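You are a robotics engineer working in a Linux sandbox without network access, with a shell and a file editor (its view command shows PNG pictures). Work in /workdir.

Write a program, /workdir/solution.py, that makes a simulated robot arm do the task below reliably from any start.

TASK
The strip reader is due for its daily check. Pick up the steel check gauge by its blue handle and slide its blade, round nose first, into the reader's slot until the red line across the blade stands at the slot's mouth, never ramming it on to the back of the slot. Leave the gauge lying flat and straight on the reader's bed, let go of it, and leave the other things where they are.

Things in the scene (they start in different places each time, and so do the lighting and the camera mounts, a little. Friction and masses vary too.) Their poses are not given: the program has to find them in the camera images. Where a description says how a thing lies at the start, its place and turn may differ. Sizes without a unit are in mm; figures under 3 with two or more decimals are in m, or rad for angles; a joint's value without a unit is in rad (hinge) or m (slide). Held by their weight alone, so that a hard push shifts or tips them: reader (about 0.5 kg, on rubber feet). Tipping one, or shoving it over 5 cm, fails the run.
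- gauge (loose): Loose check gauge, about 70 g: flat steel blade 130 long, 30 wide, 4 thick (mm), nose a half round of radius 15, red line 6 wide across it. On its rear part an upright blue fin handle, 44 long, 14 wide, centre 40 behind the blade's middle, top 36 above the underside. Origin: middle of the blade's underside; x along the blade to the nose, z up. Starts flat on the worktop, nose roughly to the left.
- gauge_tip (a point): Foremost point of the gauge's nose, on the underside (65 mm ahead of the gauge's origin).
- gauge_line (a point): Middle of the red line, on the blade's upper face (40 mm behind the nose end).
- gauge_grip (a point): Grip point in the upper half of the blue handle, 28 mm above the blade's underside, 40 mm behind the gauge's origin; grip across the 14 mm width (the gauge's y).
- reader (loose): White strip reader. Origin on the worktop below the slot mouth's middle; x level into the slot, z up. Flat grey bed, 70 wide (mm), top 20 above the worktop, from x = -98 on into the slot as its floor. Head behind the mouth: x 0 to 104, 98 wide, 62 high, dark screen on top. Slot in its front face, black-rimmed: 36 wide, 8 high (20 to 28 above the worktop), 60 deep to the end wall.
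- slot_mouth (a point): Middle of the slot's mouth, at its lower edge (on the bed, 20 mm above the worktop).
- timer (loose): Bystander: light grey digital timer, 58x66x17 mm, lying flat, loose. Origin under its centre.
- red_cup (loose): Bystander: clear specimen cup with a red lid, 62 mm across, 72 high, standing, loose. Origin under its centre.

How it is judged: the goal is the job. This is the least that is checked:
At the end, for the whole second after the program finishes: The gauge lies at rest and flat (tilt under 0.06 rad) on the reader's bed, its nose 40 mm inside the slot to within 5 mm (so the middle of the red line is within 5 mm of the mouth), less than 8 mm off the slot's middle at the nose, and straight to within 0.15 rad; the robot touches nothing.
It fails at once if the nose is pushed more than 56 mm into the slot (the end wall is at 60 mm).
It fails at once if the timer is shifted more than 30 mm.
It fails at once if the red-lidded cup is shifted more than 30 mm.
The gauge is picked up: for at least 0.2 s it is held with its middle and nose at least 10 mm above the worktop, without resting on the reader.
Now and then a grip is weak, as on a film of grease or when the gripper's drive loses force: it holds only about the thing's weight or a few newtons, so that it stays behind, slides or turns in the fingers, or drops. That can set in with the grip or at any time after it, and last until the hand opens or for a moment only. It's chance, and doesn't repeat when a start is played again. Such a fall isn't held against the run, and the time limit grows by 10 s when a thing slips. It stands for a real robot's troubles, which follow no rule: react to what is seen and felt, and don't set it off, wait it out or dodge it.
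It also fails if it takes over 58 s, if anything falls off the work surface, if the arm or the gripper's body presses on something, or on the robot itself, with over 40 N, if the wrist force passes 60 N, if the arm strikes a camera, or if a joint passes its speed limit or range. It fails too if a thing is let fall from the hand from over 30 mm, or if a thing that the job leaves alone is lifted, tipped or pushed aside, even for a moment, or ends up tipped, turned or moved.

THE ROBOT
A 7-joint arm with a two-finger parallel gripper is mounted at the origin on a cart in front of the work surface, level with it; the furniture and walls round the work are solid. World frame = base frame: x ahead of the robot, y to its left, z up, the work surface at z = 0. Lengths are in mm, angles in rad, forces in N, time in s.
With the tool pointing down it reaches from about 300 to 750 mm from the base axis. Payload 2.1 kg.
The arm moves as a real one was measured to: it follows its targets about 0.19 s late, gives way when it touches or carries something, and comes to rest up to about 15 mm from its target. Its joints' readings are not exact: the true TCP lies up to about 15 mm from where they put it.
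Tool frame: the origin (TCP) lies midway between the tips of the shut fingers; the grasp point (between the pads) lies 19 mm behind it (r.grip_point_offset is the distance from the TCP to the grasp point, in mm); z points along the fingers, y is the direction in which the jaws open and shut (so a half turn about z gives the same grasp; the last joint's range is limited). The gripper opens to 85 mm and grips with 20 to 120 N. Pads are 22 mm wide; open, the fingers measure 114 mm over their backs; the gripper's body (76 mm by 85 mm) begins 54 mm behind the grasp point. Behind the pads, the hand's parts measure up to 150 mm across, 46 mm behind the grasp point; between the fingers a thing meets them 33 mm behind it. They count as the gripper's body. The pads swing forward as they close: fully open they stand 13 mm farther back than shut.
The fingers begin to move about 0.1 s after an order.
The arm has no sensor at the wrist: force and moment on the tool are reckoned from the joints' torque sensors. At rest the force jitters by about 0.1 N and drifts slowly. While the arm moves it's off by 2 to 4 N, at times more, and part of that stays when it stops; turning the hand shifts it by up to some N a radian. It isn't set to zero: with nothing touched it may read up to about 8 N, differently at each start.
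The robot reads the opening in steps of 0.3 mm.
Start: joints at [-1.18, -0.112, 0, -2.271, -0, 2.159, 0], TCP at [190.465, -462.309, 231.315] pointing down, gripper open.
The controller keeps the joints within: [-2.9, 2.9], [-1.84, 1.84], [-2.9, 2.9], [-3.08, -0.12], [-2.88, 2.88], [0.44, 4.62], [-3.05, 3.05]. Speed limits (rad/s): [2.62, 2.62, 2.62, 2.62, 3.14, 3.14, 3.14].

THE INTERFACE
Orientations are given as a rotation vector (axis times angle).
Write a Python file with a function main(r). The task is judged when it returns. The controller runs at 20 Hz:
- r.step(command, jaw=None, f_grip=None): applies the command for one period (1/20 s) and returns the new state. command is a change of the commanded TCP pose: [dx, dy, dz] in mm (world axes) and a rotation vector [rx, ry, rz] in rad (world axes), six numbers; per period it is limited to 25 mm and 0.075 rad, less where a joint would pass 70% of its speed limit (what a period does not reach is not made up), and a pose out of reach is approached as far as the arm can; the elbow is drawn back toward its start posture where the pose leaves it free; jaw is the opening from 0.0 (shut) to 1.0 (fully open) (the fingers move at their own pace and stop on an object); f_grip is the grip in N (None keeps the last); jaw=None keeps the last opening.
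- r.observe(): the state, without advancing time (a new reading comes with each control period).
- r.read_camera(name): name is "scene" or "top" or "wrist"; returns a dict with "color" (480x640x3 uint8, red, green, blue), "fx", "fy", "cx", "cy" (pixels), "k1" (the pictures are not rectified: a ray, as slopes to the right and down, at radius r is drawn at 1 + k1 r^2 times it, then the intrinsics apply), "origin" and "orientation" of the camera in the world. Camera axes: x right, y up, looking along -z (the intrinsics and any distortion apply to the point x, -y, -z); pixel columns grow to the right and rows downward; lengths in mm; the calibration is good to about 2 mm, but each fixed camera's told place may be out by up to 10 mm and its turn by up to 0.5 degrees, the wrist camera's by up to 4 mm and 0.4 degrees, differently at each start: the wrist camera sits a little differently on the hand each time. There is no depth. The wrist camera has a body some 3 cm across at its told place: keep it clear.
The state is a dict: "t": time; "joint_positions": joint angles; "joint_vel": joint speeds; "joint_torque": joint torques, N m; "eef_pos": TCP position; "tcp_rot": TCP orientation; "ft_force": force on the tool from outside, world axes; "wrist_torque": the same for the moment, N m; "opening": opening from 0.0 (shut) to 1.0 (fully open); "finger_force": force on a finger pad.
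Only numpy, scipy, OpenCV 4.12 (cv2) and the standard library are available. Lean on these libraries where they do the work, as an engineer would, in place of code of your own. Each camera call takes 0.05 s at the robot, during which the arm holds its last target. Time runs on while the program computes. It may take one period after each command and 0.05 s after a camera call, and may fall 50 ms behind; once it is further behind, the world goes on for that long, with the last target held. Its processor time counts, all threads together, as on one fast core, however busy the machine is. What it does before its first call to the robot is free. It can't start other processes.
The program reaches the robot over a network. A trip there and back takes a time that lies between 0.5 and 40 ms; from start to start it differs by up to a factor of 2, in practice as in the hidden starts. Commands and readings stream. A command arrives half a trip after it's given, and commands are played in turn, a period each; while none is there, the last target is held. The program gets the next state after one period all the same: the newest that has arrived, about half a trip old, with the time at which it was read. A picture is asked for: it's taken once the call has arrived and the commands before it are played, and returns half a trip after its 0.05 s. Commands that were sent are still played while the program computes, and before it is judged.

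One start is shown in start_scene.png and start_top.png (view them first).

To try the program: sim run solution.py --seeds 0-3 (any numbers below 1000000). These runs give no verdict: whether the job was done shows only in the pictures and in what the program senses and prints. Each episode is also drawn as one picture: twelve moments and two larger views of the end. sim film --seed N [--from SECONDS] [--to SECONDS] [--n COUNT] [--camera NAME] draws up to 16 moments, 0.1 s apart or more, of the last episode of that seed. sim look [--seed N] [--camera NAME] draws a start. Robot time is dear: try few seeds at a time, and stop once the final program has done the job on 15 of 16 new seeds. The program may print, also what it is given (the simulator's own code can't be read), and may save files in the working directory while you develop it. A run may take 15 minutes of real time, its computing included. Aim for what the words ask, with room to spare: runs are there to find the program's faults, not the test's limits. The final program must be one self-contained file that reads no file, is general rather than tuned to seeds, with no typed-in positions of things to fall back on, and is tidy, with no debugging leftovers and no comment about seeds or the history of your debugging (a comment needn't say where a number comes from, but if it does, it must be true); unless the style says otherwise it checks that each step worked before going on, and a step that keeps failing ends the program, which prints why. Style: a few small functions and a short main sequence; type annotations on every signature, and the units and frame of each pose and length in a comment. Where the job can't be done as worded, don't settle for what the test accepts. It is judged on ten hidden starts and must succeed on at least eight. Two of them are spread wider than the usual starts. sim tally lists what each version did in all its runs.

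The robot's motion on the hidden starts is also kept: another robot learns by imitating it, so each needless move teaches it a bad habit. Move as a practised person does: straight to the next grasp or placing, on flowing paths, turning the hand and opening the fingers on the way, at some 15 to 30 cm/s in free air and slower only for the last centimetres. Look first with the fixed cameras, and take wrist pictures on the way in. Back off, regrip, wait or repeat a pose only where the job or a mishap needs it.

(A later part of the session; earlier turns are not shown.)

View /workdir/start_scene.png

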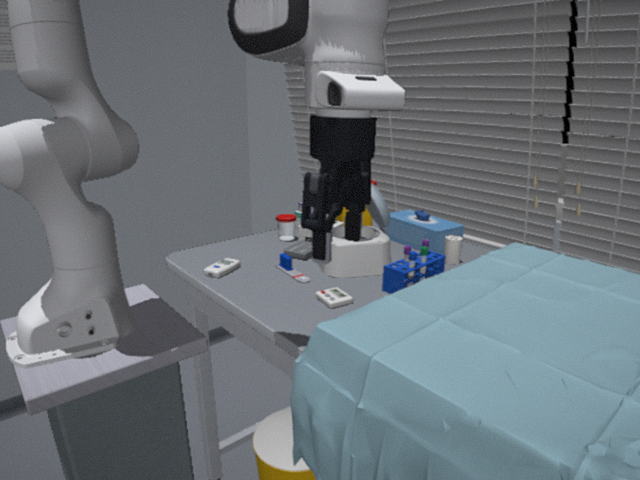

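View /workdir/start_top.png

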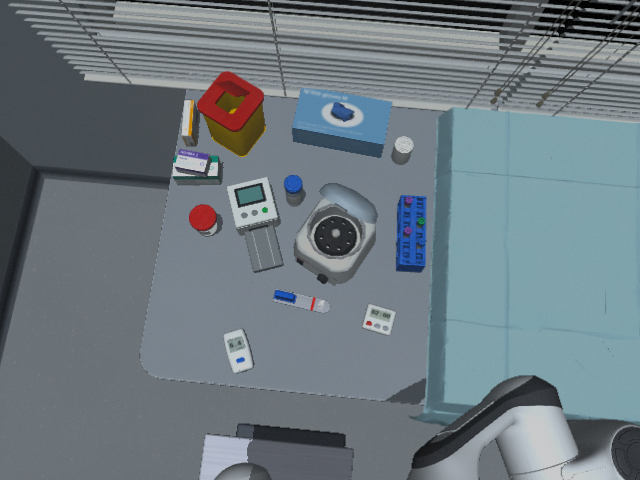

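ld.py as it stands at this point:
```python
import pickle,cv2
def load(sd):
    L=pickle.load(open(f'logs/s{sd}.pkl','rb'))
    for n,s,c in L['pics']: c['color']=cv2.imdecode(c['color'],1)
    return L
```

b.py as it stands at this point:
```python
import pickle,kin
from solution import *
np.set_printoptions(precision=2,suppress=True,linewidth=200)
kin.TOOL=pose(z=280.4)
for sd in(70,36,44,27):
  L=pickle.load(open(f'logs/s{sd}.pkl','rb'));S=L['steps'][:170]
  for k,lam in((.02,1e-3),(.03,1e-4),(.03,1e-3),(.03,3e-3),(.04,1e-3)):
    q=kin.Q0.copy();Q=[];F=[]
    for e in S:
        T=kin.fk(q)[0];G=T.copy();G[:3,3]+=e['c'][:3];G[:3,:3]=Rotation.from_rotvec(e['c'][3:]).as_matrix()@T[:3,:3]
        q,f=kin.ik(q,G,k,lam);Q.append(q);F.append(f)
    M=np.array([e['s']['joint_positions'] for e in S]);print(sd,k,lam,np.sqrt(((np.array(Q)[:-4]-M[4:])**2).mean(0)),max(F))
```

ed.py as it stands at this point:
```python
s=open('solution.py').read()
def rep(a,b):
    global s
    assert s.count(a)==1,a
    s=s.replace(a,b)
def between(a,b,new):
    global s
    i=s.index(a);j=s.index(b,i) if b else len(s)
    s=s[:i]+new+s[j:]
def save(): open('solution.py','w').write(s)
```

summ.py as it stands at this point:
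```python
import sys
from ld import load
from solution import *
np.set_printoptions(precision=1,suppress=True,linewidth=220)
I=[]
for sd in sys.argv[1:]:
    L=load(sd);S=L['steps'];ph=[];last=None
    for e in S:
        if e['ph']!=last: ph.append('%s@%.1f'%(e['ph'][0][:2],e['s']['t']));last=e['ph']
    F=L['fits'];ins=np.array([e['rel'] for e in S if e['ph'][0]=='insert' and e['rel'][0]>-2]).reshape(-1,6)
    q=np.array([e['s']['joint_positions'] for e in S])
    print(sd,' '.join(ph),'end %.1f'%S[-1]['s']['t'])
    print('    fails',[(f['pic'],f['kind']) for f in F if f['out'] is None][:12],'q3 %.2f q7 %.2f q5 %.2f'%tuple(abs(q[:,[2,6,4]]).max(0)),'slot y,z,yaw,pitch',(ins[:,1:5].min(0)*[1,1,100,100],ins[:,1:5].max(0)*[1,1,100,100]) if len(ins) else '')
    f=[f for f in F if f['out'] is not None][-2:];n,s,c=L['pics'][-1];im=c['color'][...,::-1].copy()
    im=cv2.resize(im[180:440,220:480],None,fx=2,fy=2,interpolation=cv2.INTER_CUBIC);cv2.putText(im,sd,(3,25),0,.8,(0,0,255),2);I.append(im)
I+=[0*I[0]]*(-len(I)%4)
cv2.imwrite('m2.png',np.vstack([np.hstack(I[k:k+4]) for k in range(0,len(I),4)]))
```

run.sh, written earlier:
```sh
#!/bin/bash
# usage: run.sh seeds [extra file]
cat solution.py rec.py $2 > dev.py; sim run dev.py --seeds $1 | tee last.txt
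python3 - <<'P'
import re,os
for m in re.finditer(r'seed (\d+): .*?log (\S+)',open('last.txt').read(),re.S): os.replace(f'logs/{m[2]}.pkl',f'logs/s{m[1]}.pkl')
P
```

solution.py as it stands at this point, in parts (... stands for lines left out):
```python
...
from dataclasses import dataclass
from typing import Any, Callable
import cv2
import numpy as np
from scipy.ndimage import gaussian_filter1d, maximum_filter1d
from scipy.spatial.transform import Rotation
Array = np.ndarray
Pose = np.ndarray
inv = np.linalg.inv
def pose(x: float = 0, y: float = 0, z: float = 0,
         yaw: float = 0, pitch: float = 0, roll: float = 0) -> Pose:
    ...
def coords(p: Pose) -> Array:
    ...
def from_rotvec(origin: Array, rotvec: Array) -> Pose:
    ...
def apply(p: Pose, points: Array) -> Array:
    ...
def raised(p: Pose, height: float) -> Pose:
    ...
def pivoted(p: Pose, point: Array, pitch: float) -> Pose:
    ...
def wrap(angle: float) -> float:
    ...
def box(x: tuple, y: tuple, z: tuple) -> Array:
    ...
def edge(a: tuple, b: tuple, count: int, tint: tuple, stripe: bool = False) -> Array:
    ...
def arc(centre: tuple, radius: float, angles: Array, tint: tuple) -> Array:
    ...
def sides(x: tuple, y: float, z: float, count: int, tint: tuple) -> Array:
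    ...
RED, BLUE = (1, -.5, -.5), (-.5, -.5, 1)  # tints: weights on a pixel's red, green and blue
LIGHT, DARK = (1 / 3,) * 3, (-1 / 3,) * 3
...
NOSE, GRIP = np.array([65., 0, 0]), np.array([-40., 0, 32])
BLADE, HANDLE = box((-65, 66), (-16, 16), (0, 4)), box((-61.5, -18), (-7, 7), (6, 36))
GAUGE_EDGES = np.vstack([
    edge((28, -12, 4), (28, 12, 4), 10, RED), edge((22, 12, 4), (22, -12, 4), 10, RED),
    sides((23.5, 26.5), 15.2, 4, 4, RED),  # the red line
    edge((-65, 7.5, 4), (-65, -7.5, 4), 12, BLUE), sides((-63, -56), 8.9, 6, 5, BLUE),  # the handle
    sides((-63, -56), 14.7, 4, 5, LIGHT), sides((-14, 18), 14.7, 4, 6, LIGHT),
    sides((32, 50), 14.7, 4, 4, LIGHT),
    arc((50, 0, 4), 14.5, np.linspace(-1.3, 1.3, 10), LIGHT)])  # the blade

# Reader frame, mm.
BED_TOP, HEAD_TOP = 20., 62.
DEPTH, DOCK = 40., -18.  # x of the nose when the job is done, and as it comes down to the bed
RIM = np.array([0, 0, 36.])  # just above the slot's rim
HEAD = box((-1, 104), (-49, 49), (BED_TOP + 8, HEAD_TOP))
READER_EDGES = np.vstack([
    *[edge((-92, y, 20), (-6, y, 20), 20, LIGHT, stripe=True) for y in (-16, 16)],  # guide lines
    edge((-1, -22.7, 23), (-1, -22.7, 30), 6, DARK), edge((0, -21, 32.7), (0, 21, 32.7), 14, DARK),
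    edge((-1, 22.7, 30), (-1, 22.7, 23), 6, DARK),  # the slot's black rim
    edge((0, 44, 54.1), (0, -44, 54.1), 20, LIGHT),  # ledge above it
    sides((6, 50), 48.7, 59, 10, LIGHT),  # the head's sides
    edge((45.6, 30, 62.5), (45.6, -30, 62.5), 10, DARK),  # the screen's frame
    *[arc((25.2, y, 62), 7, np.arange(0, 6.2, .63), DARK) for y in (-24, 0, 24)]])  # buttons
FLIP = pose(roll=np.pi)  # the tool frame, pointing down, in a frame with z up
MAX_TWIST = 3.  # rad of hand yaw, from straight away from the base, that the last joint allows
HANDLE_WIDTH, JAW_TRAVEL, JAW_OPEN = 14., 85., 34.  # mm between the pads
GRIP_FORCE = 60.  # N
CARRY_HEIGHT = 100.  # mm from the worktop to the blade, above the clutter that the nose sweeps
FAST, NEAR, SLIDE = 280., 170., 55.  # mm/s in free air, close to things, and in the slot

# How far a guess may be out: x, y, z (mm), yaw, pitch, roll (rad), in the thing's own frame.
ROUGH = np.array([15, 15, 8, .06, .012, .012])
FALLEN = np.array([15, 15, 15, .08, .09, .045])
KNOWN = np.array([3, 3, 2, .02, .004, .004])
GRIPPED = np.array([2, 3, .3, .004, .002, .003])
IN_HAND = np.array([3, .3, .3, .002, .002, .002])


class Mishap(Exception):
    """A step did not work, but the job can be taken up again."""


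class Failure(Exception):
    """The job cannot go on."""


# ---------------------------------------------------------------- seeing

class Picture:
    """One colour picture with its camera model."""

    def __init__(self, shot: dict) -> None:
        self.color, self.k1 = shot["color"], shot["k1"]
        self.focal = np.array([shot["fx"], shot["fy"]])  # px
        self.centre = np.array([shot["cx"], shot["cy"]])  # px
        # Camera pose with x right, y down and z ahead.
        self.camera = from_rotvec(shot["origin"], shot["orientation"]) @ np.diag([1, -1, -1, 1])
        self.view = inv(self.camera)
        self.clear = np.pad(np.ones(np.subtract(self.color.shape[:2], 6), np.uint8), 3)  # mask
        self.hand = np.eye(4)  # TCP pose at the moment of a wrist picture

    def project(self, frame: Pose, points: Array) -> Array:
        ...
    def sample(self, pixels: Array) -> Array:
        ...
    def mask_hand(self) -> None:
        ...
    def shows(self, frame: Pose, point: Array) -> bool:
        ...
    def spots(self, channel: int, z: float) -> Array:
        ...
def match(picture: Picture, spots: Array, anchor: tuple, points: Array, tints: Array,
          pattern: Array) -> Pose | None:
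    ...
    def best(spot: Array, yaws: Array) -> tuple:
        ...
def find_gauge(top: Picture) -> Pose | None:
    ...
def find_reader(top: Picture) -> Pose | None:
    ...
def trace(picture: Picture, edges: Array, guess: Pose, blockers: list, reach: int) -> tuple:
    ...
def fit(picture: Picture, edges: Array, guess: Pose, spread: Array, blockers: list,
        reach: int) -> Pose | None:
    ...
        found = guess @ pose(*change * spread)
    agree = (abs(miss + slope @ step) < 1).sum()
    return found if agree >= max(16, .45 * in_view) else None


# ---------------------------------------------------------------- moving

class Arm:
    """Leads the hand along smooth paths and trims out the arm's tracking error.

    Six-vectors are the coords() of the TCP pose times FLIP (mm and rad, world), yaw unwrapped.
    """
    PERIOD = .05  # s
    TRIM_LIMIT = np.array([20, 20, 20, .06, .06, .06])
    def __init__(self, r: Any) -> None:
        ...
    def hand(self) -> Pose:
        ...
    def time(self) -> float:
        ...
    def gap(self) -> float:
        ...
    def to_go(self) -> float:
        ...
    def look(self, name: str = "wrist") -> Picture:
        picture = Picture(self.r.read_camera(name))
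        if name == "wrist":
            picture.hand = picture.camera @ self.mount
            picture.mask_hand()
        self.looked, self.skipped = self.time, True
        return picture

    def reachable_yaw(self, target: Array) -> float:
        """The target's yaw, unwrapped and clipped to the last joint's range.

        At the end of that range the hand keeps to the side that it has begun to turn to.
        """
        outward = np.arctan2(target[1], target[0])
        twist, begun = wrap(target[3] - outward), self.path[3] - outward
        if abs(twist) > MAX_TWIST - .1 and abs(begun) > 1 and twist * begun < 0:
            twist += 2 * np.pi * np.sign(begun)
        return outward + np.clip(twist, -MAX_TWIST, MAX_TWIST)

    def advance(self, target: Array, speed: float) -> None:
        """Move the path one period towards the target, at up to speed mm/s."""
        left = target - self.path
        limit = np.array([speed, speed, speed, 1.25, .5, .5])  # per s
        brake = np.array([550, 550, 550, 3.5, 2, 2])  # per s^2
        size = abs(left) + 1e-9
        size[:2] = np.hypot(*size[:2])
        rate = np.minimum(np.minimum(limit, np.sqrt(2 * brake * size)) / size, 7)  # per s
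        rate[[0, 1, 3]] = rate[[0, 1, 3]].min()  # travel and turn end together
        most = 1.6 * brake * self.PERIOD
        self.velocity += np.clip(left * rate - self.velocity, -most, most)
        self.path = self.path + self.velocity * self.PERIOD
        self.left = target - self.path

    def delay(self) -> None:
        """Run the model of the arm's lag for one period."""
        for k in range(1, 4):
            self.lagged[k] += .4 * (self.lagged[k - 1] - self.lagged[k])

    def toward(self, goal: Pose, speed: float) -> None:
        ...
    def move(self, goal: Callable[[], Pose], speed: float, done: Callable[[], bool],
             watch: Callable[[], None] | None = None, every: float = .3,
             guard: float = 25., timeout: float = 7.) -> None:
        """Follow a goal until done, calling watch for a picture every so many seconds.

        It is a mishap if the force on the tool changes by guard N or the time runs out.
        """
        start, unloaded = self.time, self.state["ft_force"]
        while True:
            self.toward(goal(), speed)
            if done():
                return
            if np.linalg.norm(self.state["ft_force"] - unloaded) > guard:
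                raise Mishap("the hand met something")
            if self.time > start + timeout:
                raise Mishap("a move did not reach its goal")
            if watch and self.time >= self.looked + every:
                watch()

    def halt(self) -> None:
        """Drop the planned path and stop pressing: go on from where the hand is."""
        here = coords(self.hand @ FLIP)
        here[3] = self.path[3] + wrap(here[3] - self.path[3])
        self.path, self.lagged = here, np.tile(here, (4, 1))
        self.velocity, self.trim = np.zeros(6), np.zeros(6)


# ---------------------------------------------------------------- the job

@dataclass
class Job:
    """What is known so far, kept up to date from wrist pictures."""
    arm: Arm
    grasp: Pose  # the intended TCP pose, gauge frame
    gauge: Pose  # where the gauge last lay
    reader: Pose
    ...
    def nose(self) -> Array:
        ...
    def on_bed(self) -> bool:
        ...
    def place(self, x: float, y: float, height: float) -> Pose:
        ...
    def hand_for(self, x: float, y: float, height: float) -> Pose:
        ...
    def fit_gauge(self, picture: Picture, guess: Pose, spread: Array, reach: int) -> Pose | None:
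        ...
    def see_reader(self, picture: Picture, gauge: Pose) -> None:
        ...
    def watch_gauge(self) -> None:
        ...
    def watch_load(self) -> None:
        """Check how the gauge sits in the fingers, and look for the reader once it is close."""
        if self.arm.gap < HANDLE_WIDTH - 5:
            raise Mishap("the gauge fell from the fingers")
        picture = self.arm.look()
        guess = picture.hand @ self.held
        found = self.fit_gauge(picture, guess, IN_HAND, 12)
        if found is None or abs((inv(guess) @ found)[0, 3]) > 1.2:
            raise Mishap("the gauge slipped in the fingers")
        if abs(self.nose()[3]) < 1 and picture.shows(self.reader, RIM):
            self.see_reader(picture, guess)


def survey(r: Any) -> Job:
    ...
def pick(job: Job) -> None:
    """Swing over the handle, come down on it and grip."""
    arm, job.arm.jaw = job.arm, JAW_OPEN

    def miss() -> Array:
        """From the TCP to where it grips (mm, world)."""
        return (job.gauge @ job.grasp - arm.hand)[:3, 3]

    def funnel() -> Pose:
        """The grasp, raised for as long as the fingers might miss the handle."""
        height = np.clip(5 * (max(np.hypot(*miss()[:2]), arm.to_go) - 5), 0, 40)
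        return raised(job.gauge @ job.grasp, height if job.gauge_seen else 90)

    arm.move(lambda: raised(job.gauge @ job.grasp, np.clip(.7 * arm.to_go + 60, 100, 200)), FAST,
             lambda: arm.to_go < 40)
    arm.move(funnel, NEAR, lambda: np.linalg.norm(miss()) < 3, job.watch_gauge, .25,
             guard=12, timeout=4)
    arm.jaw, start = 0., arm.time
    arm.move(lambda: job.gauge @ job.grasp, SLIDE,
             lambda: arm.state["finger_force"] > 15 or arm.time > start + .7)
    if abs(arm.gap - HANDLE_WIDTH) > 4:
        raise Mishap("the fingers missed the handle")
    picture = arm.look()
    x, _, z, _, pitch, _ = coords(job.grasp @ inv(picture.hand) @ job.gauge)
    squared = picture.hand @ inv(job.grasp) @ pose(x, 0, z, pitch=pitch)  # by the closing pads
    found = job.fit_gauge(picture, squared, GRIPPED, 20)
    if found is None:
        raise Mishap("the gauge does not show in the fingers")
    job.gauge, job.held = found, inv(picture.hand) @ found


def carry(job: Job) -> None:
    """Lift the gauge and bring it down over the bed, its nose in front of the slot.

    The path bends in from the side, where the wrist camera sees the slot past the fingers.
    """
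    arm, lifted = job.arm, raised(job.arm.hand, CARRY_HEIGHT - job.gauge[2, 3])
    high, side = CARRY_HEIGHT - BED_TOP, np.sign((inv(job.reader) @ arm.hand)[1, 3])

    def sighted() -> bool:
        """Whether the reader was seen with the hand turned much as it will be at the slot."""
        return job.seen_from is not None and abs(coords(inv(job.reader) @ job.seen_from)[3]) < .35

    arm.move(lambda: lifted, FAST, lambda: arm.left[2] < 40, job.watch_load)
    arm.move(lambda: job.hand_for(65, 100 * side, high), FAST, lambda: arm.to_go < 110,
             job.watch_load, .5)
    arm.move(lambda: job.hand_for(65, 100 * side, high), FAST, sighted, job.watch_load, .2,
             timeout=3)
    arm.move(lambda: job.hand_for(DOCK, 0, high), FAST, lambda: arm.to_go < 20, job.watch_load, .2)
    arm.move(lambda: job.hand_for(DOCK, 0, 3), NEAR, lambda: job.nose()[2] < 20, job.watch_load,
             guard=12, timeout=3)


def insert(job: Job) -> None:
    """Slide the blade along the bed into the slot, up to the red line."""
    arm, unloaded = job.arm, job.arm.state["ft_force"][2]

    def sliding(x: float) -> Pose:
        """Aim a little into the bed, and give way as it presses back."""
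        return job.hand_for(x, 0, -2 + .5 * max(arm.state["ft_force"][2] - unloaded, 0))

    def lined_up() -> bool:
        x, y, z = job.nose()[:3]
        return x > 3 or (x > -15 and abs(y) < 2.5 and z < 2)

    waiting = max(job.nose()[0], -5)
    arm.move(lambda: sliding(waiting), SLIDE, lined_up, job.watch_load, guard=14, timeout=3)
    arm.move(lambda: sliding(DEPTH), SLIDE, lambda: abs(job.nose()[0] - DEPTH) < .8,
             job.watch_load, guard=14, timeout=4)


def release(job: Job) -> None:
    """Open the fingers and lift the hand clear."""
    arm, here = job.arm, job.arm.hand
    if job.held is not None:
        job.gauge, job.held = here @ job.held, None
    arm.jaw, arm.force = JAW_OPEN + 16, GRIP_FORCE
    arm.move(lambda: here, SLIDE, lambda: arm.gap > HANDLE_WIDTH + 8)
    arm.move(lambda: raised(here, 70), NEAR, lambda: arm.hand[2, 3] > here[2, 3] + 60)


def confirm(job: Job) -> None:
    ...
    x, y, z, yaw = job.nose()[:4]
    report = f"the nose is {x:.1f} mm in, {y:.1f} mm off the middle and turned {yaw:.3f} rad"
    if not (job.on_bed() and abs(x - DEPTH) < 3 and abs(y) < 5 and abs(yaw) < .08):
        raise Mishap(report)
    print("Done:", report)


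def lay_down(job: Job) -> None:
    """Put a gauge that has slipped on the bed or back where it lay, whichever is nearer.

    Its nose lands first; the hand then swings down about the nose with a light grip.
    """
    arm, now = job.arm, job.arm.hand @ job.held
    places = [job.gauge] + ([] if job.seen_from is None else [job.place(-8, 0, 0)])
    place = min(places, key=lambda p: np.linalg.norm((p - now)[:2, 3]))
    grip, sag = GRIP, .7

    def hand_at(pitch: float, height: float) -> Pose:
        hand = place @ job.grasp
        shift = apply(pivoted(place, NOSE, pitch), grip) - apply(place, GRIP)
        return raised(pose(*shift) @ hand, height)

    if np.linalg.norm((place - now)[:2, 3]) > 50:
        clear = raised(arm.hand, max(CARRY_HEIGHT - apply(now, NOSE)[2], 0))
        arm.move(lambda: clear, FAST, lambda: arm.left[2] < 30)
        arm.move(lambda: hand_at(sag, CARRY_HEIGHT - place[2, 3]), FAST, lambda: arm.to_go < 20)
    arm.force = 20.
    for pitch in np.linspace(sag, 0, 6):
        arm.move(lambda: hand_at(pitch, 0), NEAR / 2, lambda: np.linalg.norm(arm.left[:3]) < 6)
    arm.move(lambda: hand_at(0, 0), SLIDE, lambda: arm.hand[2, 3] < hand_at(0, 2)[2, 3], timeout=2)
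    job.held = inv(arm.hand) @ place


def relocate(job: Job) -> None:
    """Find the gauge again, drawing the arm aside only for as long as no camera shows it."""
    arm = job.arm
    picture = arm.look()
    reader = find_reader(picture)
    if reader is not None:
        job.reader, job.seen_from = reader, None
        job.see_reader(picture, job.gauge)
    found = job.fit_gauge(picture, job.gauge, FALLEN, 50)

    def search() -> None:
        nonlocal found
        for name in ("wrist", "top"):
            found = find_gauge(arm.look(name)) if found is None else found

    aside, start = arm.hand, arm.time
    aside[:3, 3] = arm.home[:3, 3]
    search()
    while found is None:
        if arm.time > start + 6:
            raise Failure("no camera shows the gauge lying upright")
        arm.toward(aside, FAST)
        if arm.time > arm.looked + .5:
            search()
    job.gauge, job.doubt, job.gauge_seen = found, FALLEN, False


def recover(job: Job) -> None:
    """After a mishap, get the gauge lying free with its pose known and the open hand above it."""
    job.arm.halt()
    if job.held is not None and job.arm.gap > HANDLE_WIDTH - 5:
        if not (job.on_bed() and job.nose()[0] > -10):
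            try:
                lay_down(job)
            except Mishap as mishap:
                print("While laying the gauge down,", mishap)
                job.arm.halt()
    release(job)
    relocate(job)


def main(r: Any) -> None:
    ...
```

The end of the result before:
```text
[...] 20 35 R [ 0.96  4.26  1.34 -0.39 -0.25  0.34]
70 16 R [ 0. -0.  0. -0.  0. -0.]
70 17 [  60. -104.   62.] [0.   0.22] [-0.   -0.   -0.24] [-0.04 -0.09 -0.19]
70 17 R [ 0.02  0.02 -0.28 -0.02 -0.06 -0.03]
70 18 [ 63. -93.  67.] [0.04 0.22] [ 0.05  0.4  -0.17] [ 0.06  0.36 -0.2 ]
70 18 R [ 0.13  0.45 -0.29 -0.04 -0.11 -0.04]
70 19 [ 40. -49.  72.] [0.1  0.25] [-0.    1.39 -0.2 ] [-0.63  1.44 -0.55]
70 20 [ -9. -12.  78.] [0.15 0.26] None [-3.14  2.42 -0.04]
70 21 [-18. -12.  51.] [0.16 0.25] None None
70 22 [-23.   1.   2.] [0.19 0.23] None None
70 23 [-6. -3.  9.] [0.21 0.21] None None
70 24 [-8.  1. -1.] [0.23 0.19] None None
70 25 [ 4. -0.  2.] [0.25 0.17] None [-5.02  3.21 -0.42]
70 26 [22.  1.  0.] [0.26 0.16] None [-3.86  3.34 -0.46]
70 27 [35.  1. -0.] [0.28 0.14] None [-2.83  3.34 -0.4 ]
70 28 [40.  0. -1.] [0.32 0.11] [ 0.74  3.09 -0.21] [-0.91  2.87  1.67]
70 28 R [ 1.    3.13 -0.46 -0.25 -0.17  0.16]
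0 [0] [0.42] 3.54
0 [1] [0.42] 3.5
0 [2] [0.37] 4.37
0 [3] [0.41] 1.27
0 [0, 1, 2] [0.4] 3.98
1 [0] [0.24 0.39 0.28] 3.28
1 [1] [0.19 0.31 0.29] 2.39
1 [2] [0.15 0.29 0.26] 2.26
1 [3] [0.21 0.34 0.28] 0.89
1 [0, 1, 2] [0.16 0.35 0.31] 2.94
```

```bash
cd /workdir; cat > b.py <<'E'
from ld import load
import pickle,itertools
from solution import *
from scipy.optimize import least_squares
from scipy.signal import lfilter
np.set_printoptions(precision=2,suppress=True,linewidth=200)
def corr(h):
    a=pose(yaw=np.arctan2(h[1,3],h[0,3]));return pivoted(a,np.array([100,0,620.]),.02)@inv(a)
for sd in(20,70):
    L=load(sd);mount=Picture(L['pics'][0][2]).view@from_rotvec(L['pics'][0][1]['eef_pos'],L['pics'][0][1]['tcp_rot'])
    for f in L['fits']:
        if f['out'] is not None and (f['kind']=='r' or f['pic']<8):
            p=Picture(L['pics'][f['pic']][2]);print(sd,f['pic'],f['kind'],coords(corr(p.camera@mount)@f['out'])*[1,1,1,100,100,100])
log,_=pickle.load(open('e1.pkl','rb'));T=np.array([s['t'] for c,s in log]);C=np.array([c[:3] for c,s in log]);M=np.array([s['eef_pos'] for c,s in log]);sk=np.r_[0,np.diff(T)>.08];C-=M[0];M-=M[0]
def sim(p):
    x=np.zeros(3);v=x.copy();l=x.copy();Y=[];u=x.copy()
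    for i in range(len(C)):
        for u in([u] if sk[i] else [])+[C[i]]: v=v+p[0]*(l-x)-p[1]*v;x=x+v;l=l+p[2]*(u-l)
        Y.append(x)
    e=np.array(Y)-M;return (e-lfilter([.1],[1,-.9],e,axis=0)).ravel()
r=least_squares(sim,[.16,.35,.31]);print(r.x,r.fun.std(),sim([.16,.35,.31]).std())
res=[]
for ki,kp,kd in itertools.product((.04,.06,.08,.1,.12,.15),(0,.15,.3,.45,.6),(0,.5,1,1.5,2,3)):
    c=[]
    for p in([.16,.35,.31],[.24,.39,.28],[.15,.29,.26],r.x):
        x=v=l=I=e0=0;E=[]
        for t in range(80):
            e=1-x;I+=ki*e;u=I+kp*e+kd*(e-e0);e0=e;v+=p[0]*(l-x)-p[1]*v;x+=v;l+=p[2]*(u-l);E.append(e)
        c.append(np.abs(E).sum())
    res.append((max(c),ki,kp,kd))
res.sort();print(np.array(res[:6]));print(np.array([x for x in res if x[3]==0][:3]),[x for x in res if x[1:]==(.15,.6,0)],[x for x in res if x[3]==1][:2])
E
python3 b.py
```

```text
20 2 g [ 442.97 -197.41    3.72  -45.61    2.23    0.47]
20 3 g [ 442.69 -197.53    3.89  -46.17    2.21    0.25]
20 4 g [ 442.61 -197.22    3.73  -46.19    2.12    0.19]
20 5 g [ 442.69 -197.13    3.25  -46.31    2.09    0.12]
20 6 g [ 442.52 -196.78    3.17  -46.26    2.12    0.1 ]
20 7 g [ 442.42 -196.62    3.    -46.38    2.1     0.07]
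20 13 r [472.66 215.72   1.81  21.41  -0.06  -0.91]
20 14 r [472.75 215.12   2.57  21.44  -0.18  -1.04]
20 15 r [472.71 215.21   2.75  21.41  -0.23  -1.11]
20 35 r [473.78 216.57   2.7   21.03  -0.37  -1.17]
70 3 g [456.12  57.04   2.43  26.7    1.41   0.16]
70 4 g [455.99  57.13   2.16  26.7    1.38   0.11]
70 5 g [455.8   57.62   1.9   26.86   1.24   0.12]
70 6 g [455.87  57.74   0.98  26.81   1.18   0.09]
70 7 g [455.56  57.68   1.53  26.76   1.01   0.05]
70 16 r [483.12 216.71   3.11  42.75  -0.    -0.53]
70 17 r [483.12 216.78   2.84  42.73  -0.06  -0.55]
70 18 r [483.09 217.01   2.8   42.71  -0.11  -0.59]
70 28 r [483.5  217.7    2.43  42.5   -0.14  -0.76]
[0.15 0.3  0.3 ] 1.266955419391018 1.2770594660067067
[[6.95 0.15 0.6  1.5 ]
 [6.97 0.15 0.45 1.  ]
 [6.99 0.15 0.6  2.  ]
 [7.   0.15 0.6  1.  ]
 [7.11 0.15 0.45 0.5 ]
 [7.13 0.15 0.45 1.5 ]]
[[8.52 0.12 0.3  0.  ]
 [8.62 0.12 0.45 0.  ]
 [8.74 0.15 0.3  0.  ]] [(np.float64(9.441240194340887), 0.15, 0.6, 0)] [(np.float64(6.97099564918245), 0.15, 0.45, 1), (np.float64(7.002566204221817), 0.15, 0.6, 1)]
```

```bash
cd /workdir; python3 - <<'E'
from ed import *
between("class Arm:","    def reachable_yaw",'''def sag(hand: Pose) -> Pose:
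    """Correction from the hand's pose as read to its true pose: the arm droops about its elbow."""
    outward = pose(yaw=np.arctan2(hand[1, 3], hand[0, 3]))
    elbow = np.array([100., 0, 620])  # mm, in the arm's plane
    return pivoted(outward, elbow, .02) @ inv(outward)


class Arm:
    """Leads the hand along smooth paths and trims out the arm's tracking error.

    Six-vectors are the coords() of the TCP pose as read, times FLIP (mm and rad, world).
    """
    PERIOD = .05  # s
    TRIM_LIMIT = np.array([20, 20, 20, .06, .06, .06])

    def __init__(self, r: Any) -> None:
        self.r, self.state = r, r.observe()
        self.home = self.hand
        self.mount = Picture(r.read_camera("wrist")).view @ self.reading  # TCP, camera frame
        self.sent = coords(self.reading @ FLIP)  # what the controller has been told
        self.jaw, self.grip = JAW_OPEN, GRIP_FORCE  # mm, N
        self.felt = self.state["ft_force"]  # smoothed force on the tool, N, world
        self.looked, self.skipped = 0., False  # time of the last picture; taken since the last step
        self.halt()

    def halt(self) -> None:
        """Drop the planned path and stop pressing: go on from where the hand is."""
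        self.path = coords(self.reading @ FLIP)  # where the planned path is now
        self.path[3] = self.sent[3] + wrap(self.path[3] - self.sent[3])
        self.asked = self.drive = self.expected = self.path  # the path through the arm's lag
        self.velocity = self.swing = self.left = self.trim = self.error = np.zeros(6)

    @property
    def reading(self) -> Pose:
        """TCP pose as read."""
        return from_rotvec(self.state["eef_pos"], self.state["tcp_rot"])

    @property
    def hand(self) -> Pose:
        """TCP pose."""
        return sag(self.reading) @ self.reading

    @property
    def time(self) -> float:
        """Time of the last state, s."""
        return self.state["t"]

    @property
    def gap(self) -> float:
        """Distance between the pads, mm."""
        return self.state["opening"] * JAW_TRAVEL

    @property
    def to_go(self) -> float:
        """Level distance (mm) still to be covered by the planned path of TCP or nose."""
        return max(np.hypot(*self.left[:2]), abs(self.left[3]) * (NOSE - GRIP)[0])

    def look(self, name: str = "wrist") -> Picture:
        """Take a picture."""
        shot = self.r.read_camera(name)
        picture = Picture(shot)
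        if name == "wrist":
            picture = Picture(shot, sag(picture.camera @ self.mount))
            picture.hand = picture.camera @ self.mount
            picture.mask_hand()
        self.looked, self.skipped = self.time, True
        return picture

''')
rep('''    def __init__(self, shot: dict) -> None:
''','''    def __init__(self, shot: dict, correction: Pose = np.eye(4)) -> None:
''')
rep('''        # Camera pose with x right, y down and z ahead.
        self.camera = from_rotvec(shot["origin"], shot["orientation"]) @ np.diag([1, -1, -1, 1])
''','''        told = from_rotvec(shot["origin"], shot["orientation"])
        self.camera = correction @ told @ FLIP  # camera pose with x right, y down and z ahead
''')
rep("brake = np.array([550, 550, 550, 3.5, 2, 2])","brake = np.array([480, 480, 480, 3, 2, 2])")
rep("/ size, 7)  # per s","/ size, 6)  # per s")
between("    def delay(","    def move(",'''    def predict(self) -> None:
        """Run the model of the arm's response, a lag and a damped swing, for one period."""
        self.swing = .68 * self.swing + .16 * (self.drive - self.expected)
        self.expected = self.expected + self.swing
        self.drive = self.drive + .3 * (self.asked - self.drive)

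    def toward(self, goal: Pose, speed: float) -> None:
        """Move the TCP towards the goal for one period, at up to speed mm/s."""
        target = coords(inv(sag(goal)) @ goal @ FLIP)
        target[3] = self.reachable_yaw(target)
        error = self.expected - coords(self.reading @ FLIP)
        error[3] = wrap(error[3])
        self.trim = np.clip(self.trim + .12 * error, -self.TRIM_LIMIT, self.TRIM_LIMIT)
        damping = .35 * error + .8 * (error - self.error)
        extra = self.trim + np.clip(damping, -self.TRIM_LIMIT / 4, self.TRIM_LIMIT / 4)
        if self.skipped:  # make up the period in which the arm held its target for a picture
            self.advance(target, speed)
            self.predict()
        self.advance(target, speed)

        step = self.path + extra - self.sent
        step[:3] /= max(1, np.linalg.norm(step[:3]) / 24)
        step[3:] /= max(1, np.linalg.norm(step[3:]) / .073)
        turn = pose(*self.sent + step)[:3, :3] @ pose(*self.sent)[:3, :3].T
        self.sent = self.sent + step
        self.asked, self.error, self.skipped = self.sent - extra, error, False
        self.predict()
        self.state = self.r.step(np.r_[step[:3], Rotation.from_matrix(turn).as_rotvec()],
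                                 jaw=self.jaw / JAW_TRAVEL, f_grip=self.grip)
        self.felt = self.felt + .4 * (self.state["ft_force"] - self.felt)

''')
rep("self.velocity += np.clip(left * rate - self.velocity, -most, most)","self.velocity = self.velocity + np.clip(left * rate - self.velocity, -most, most)")
rep('start, unloaded = self.time, self.state["ft_force"]','start, unloaded = self.time, self.felt')
rep('np.linalg.norm(self.state["ft_force"] - unloaded)','np.linalg.norm(self.felt - unloaded)')
between('''
    def halt(self) -> None:
        """Drop the planned path and stop pressing: go on from where the hand is."""
        here''',"\n\n# ---------------------------------------------------------------- the job","")
rep('job.arm.state["ft_force"][2]','job.arm.felt[2]');rep('arm.state["ft_force"][2]','arm.felt[2]')
rep("arm.jaw, arm.force =","arm.jaw, arm.grip =");rep("arm.force = 20.","arm.grip = 20.")
s_=None
rep("""        if abs(self.nose()[3]) < 1 and picture.shows(self.reader, RIM):
""","""        needed = RIM if self.seen_from is None else MID_BED
        if abs(self.nose()[3]) < 1 and picture.shows(self.reader, needed):
""")
rep("RIM = np.array([0, 0, 36.])  # just above the slot's rim","RIM, MID_BED = np.array([0, 0, 36.]), np.array([-45, 0, BED_TOP])  # above the slot; on the bed")
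between("    arm.move(lambda: job.hand_for(65, 100","    arm.move(lambda: job.hand_for(DOCK, 0, high)",'''    arm.move(beside_slot, FAST, lambda: arm.to_go < 120, job.watch_load, .5)
    arm.move(beside_slot, FAST, sighted, job.watch_load, .15, timeout=3)
''')
rep('''    def sighted() -> bool:''','''    def beside_slot() -> Pose:
        return job.hand_for(60, 75 * side, high)

    def sighted() -> bool:''')
rep("arm.to_go < 20, job.watch_load, .2)","arm.to_go < 25, job.watch_load)")
between("def lay_down","def relocate",'''def lay_down(job: Job) -> None:
    """Put a gauge that has slipped on the bed or back where it lay, whichever is nearer.

    If its nose hangs down, that lands first, and the hand swings down about it with a light grip.
    """
    arm, now = job.arm, job.arm.hand @ job.held
    places = [job.gauge] + ([] if job.seen_from is None else [job.place(-12, 0, 0)])
    place = min(places, key=lambda p: np.linalg.norm((p - now)[:2, 3]))

    def hand_at(droop: float, height: float) -> Pose:
        """TCP pose that holds the drooping (rad) gauge with its nose height mm above its place."""
        shift = apply(pivoted(place, NOSE, droop), GRIP) - apply(place, GRIP)
        return raised(pose(*shift) @ place @ inv(job.held), height)

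    if np.linalg.norm((place - now)[:2, 3]) > 40:
        over = hand_at(0, CARRY_HEIGHT + 65 - place[2, 3])
        clear = raised(arm.hand, over[2, 3] - arm.hand[2, 3])
        arm.move(lambda: clear, FAST, lambda: arm.left[2] < 40)
        arm.move(lambda: over, FAST, lambda: arm.to_go < 10 or not arm.holding)
    picture, arm.grip = arm.look(), 20.
    hanging = [droop for droop in np.arange(0, 1.1, .1) if job.fit_gauge(
        picture, pivoted(picture.hand @ job.held, GRIP, droop), DROOPED, 8) is not None]
    for droop in np.linspace(np.median(hanging or [.7]), 0, 6):
        if arm.holding:
            arm.move(lambda: hand_at(droop, 0), NEAR / 2, lambda: np.linalg.norm(arm.left[:3]) < 8)
    if arm.holding:
        arm.move(lambda: hand_at(0, 0), SLIDE, lambda: arm.hand[2, 3] < hand_at(0, 2)[2, 3],
                 guard=12, timeout=2)


''')
rep("IN_HAND = np.array([3, .3, .3, .002, .002, .002])\n","IN_HAND = np.array([3, .3, .3, .002, .002, .002])\nDROOPED = np.array([3, .3, 1, .002, .02, .002])\n")
rep('''    @property
    def to_go''','''    @property
    def holding(self) -> bool:
        """Whether the pads stand about as far apart as the handle is wide."""
        return abs(self.gap - HANDLE_WIDTH) < 4

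    @property
    def to_go''')
rep("if self.arm.gap < HANDLE_WIDTH - 5:","if not self.arm.holding:")
rep("if abs(arm.gap - HANDLE_WIDTH) > 4:","if not arm.holding:")
rep("job.held is not None and job.arm.gap > HANDLE_WIDTH - 5:","job.held is not None and job.arm.holding:")
save()
E
./run.sh 100-105; python3 summ.py 100 101 102 103 104 105
```

View /workdir/m2.png

```text
seed 100: ran (24.77 s, 0.29 s of it while the program computed)
  peaks (forces smoothed over 0.04 s; joint_speed as a share of its limit): {'wrist_N': 14.16, 'joint_speed': 0.46}
  printed:
    Attempt 1: the gauge slipped in the fingers
    While laying the gauge down, the hand met something
    Attempt 2: the gauge slipped in the fingers
    While laying the gauge down, a move did not reach its goal
    Done: the nose is 39.3 mm in, 1.6 mm off the middle and turned 0.012 rad
    log 1889_-706
seed 101: ran (11.3 s, 0.23 s of it while the program computed)
  peaks (forces smoothed over 0.04 s; joint_speed as a share of its limit): {'wrist_N': 6.49, 'joint_speed': 0.34}
  printed:
    Done: the nose is 39.6 mm in, -0.1 mm off the middle and turned -0.006 rad
    log 1982_-595
seed 102: ran (11.16 s, 0.18 s of it while the program computed)
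  peaks (forces smoothed over 0.04 s; joint_speed as a share of its limit): {'wrist_N': 4.59, 'joint_speed': 0.53}
  printed:
    Done: the nose is 39.7 mm in, 1.5 mm off the middle and turned 0.002 rad
    log 2276_-766
seed 103: ran (10.54 s, 0.13 s of it while the program computed)
  peaks (forces smoothed over 0.04 s; joint_speed as a share of its limit): {'wrist_N': 5.35, 'joint_speed': 0.27}
  printed:
    Done: the nose is 40.1 mm in, -2.3 mm off the middle and turned -0.007 rad
    log 2048_-818
seed 104: ran (12.91 s, 0.14 s of it while the program computed)
  peaks (forces smoothed over 0.04 s; joint_speed as a share of its limit): {'wrist_N': 4.62, 'joint_speed': 0.6}
  printed:
    Done: the nose is 38.8 mm in, 1.1 mm off the middle and turned 0.002 rad
    log 1942_-902
seed 105: ran (10.95 s, 0.18 s of it while the program computed)
  peaks (forces smoothed over 0.04 s; joint_speed as a share of its limit): {'wrist_N': 4.83, 'joint_speed': 0.33}
  printed:
    Done: the nose is 39.0 mm in, -2.3 mm off the middle and turned -0.004 rad
    log 2086_-522
seed 100 drawn, picture: /workdir/pics/film_21_100.png
seed 101 drawn, picture: /workdir/pics/film_21_101.png
seed 102 drawn, picture: /workdir/pics/film_21_102.png
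seed 103 drawn, picture: /workdir/pics/film_21_103.png
seed 104 drawn, picture: /workdir/pics/film_21_104.png
seed 105 drawn, picture: /workdir/pics/film_21_105.png
6 run
100 pi@0.2 pi@1.5 pi@2.8 ca@3.2 ca@3.6 la@4.1 la@5.2 re@6.5 re@6.7 pi@7.5 pi@7.5 pi@9.6 ca@10.0 ca@10.4 ca@11.4 ca@12.8 la@13.0 la@13.2 la@13.9 la@15.6 re@17.6 re@17.8 pi@18.6 pi@18.6 pi@20.6 in@20.9 in@21.0 re@22.3 re@22.5 end 23.1
    fails [(9, 'g'), (10, 'g'), (10, 'g'), (10, 'g'), (10, 'g'), (10, 'g'), (10, 'g'), (33, 'g'), (33, 'g'), (33, 'g'), (33, 'g'), (33, 'g')] q3 0.47 q7 2.07 q5 0.18 slot y,z,yaw,pitch (array([ 0.7, -0.9,  0.1, -1.3]), array([1.1, 0.8, 0.6, 0.2]))
101 pi@0.2 pi@1.8 pi@3.1 ca@3.5 ca@3.9 ca@4.6 ca@5.8 ca@6.3 in@7.1 in@7.6 re@8.8 re@9.0 end 9.7
    fails [(18, 'r'), (19, 'r'), (20, 'r'), (22, 'r'), (23, 'r'), (24, 'r'), (25, 'r')] q3 0.52 q7 1.51 q5 0.19 slot y,z,yaw,pitch (array([-0.1, -1. , -0.9, -0.8]), array([ 0.8,  1.6, -0.1,  0.4]))
102 pi@0.2 pi@1.9 pi@3.1 ca@3.5 ca@3.9 ca@4.6 ca@5.7 ca@6.2 in@7.0 in@7.5 re@8.7 re@8.9 end 9.6
    fails [(18, 'r'), (19, 'r'), (24, 'r'), (25, 'r')] q3 0.39 q7 1.25 q5 0.11 slot y,z,yaw,pitch (array([-0.8, -0.8, -1.5, -0.7]), array([ 0.7,  1.9, -0.5,  0.7]))
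103 pi@0.2 pi@1.4 pi@2.9 ca@3.3 ca@3.6 ca@4.3 ca@5.0 ca@5.5 in@6.3 in@6.9 re@8.1 re@8.3 end 9.0
    fails [(2, 'g'), (17, 'r'), (23, 'r'), (24, 'r')] q3 0.34 q7 0.40 q5 0.12 slot y,z,yaw,pitch (array([ 0.1, -0.9,  0. , -1.1]), array([0.5, 1.5, 0.1, 0.3]))
104 pi@0.2 pi@2.8 pi@4.3 ca@4.6 ca@5.0 ca@6.5 ca@7.5 ca@8.0 in@8.8 in@9.3 re@10.5 re@10.7 end 11.4
    fails [(21, 'r'), (22, 'r'), (24, 'r'), (25, 'r'), (26, 'r'), (27, 'r')] q3 0.48 q7 2.82 q5 0.11 slot y,z,yaw,pitch (array([-0.8, -1.6, -1.4, -0.6]), array([ 0.7,  1.6, -0.6,  0.3]))
105 pi@0.2 pi@1.7 pi@3.0 ca@3.3 ca@3.7 ca@4.5 ca@5.5 ca@6.0 in@6.8 in@7.4 re@8.6 re@8.8 end 9.4
    fails [(17, 'r'), (18, 'r'), (24, 'r')] q3 0.48 q7 1.36 q5 0.17 slot y,z,yaw,pitch (array([-1.2, -0.7, -0.8, -1.1]), array([-0.4,  1.7, -0.2,  0.2]))
```

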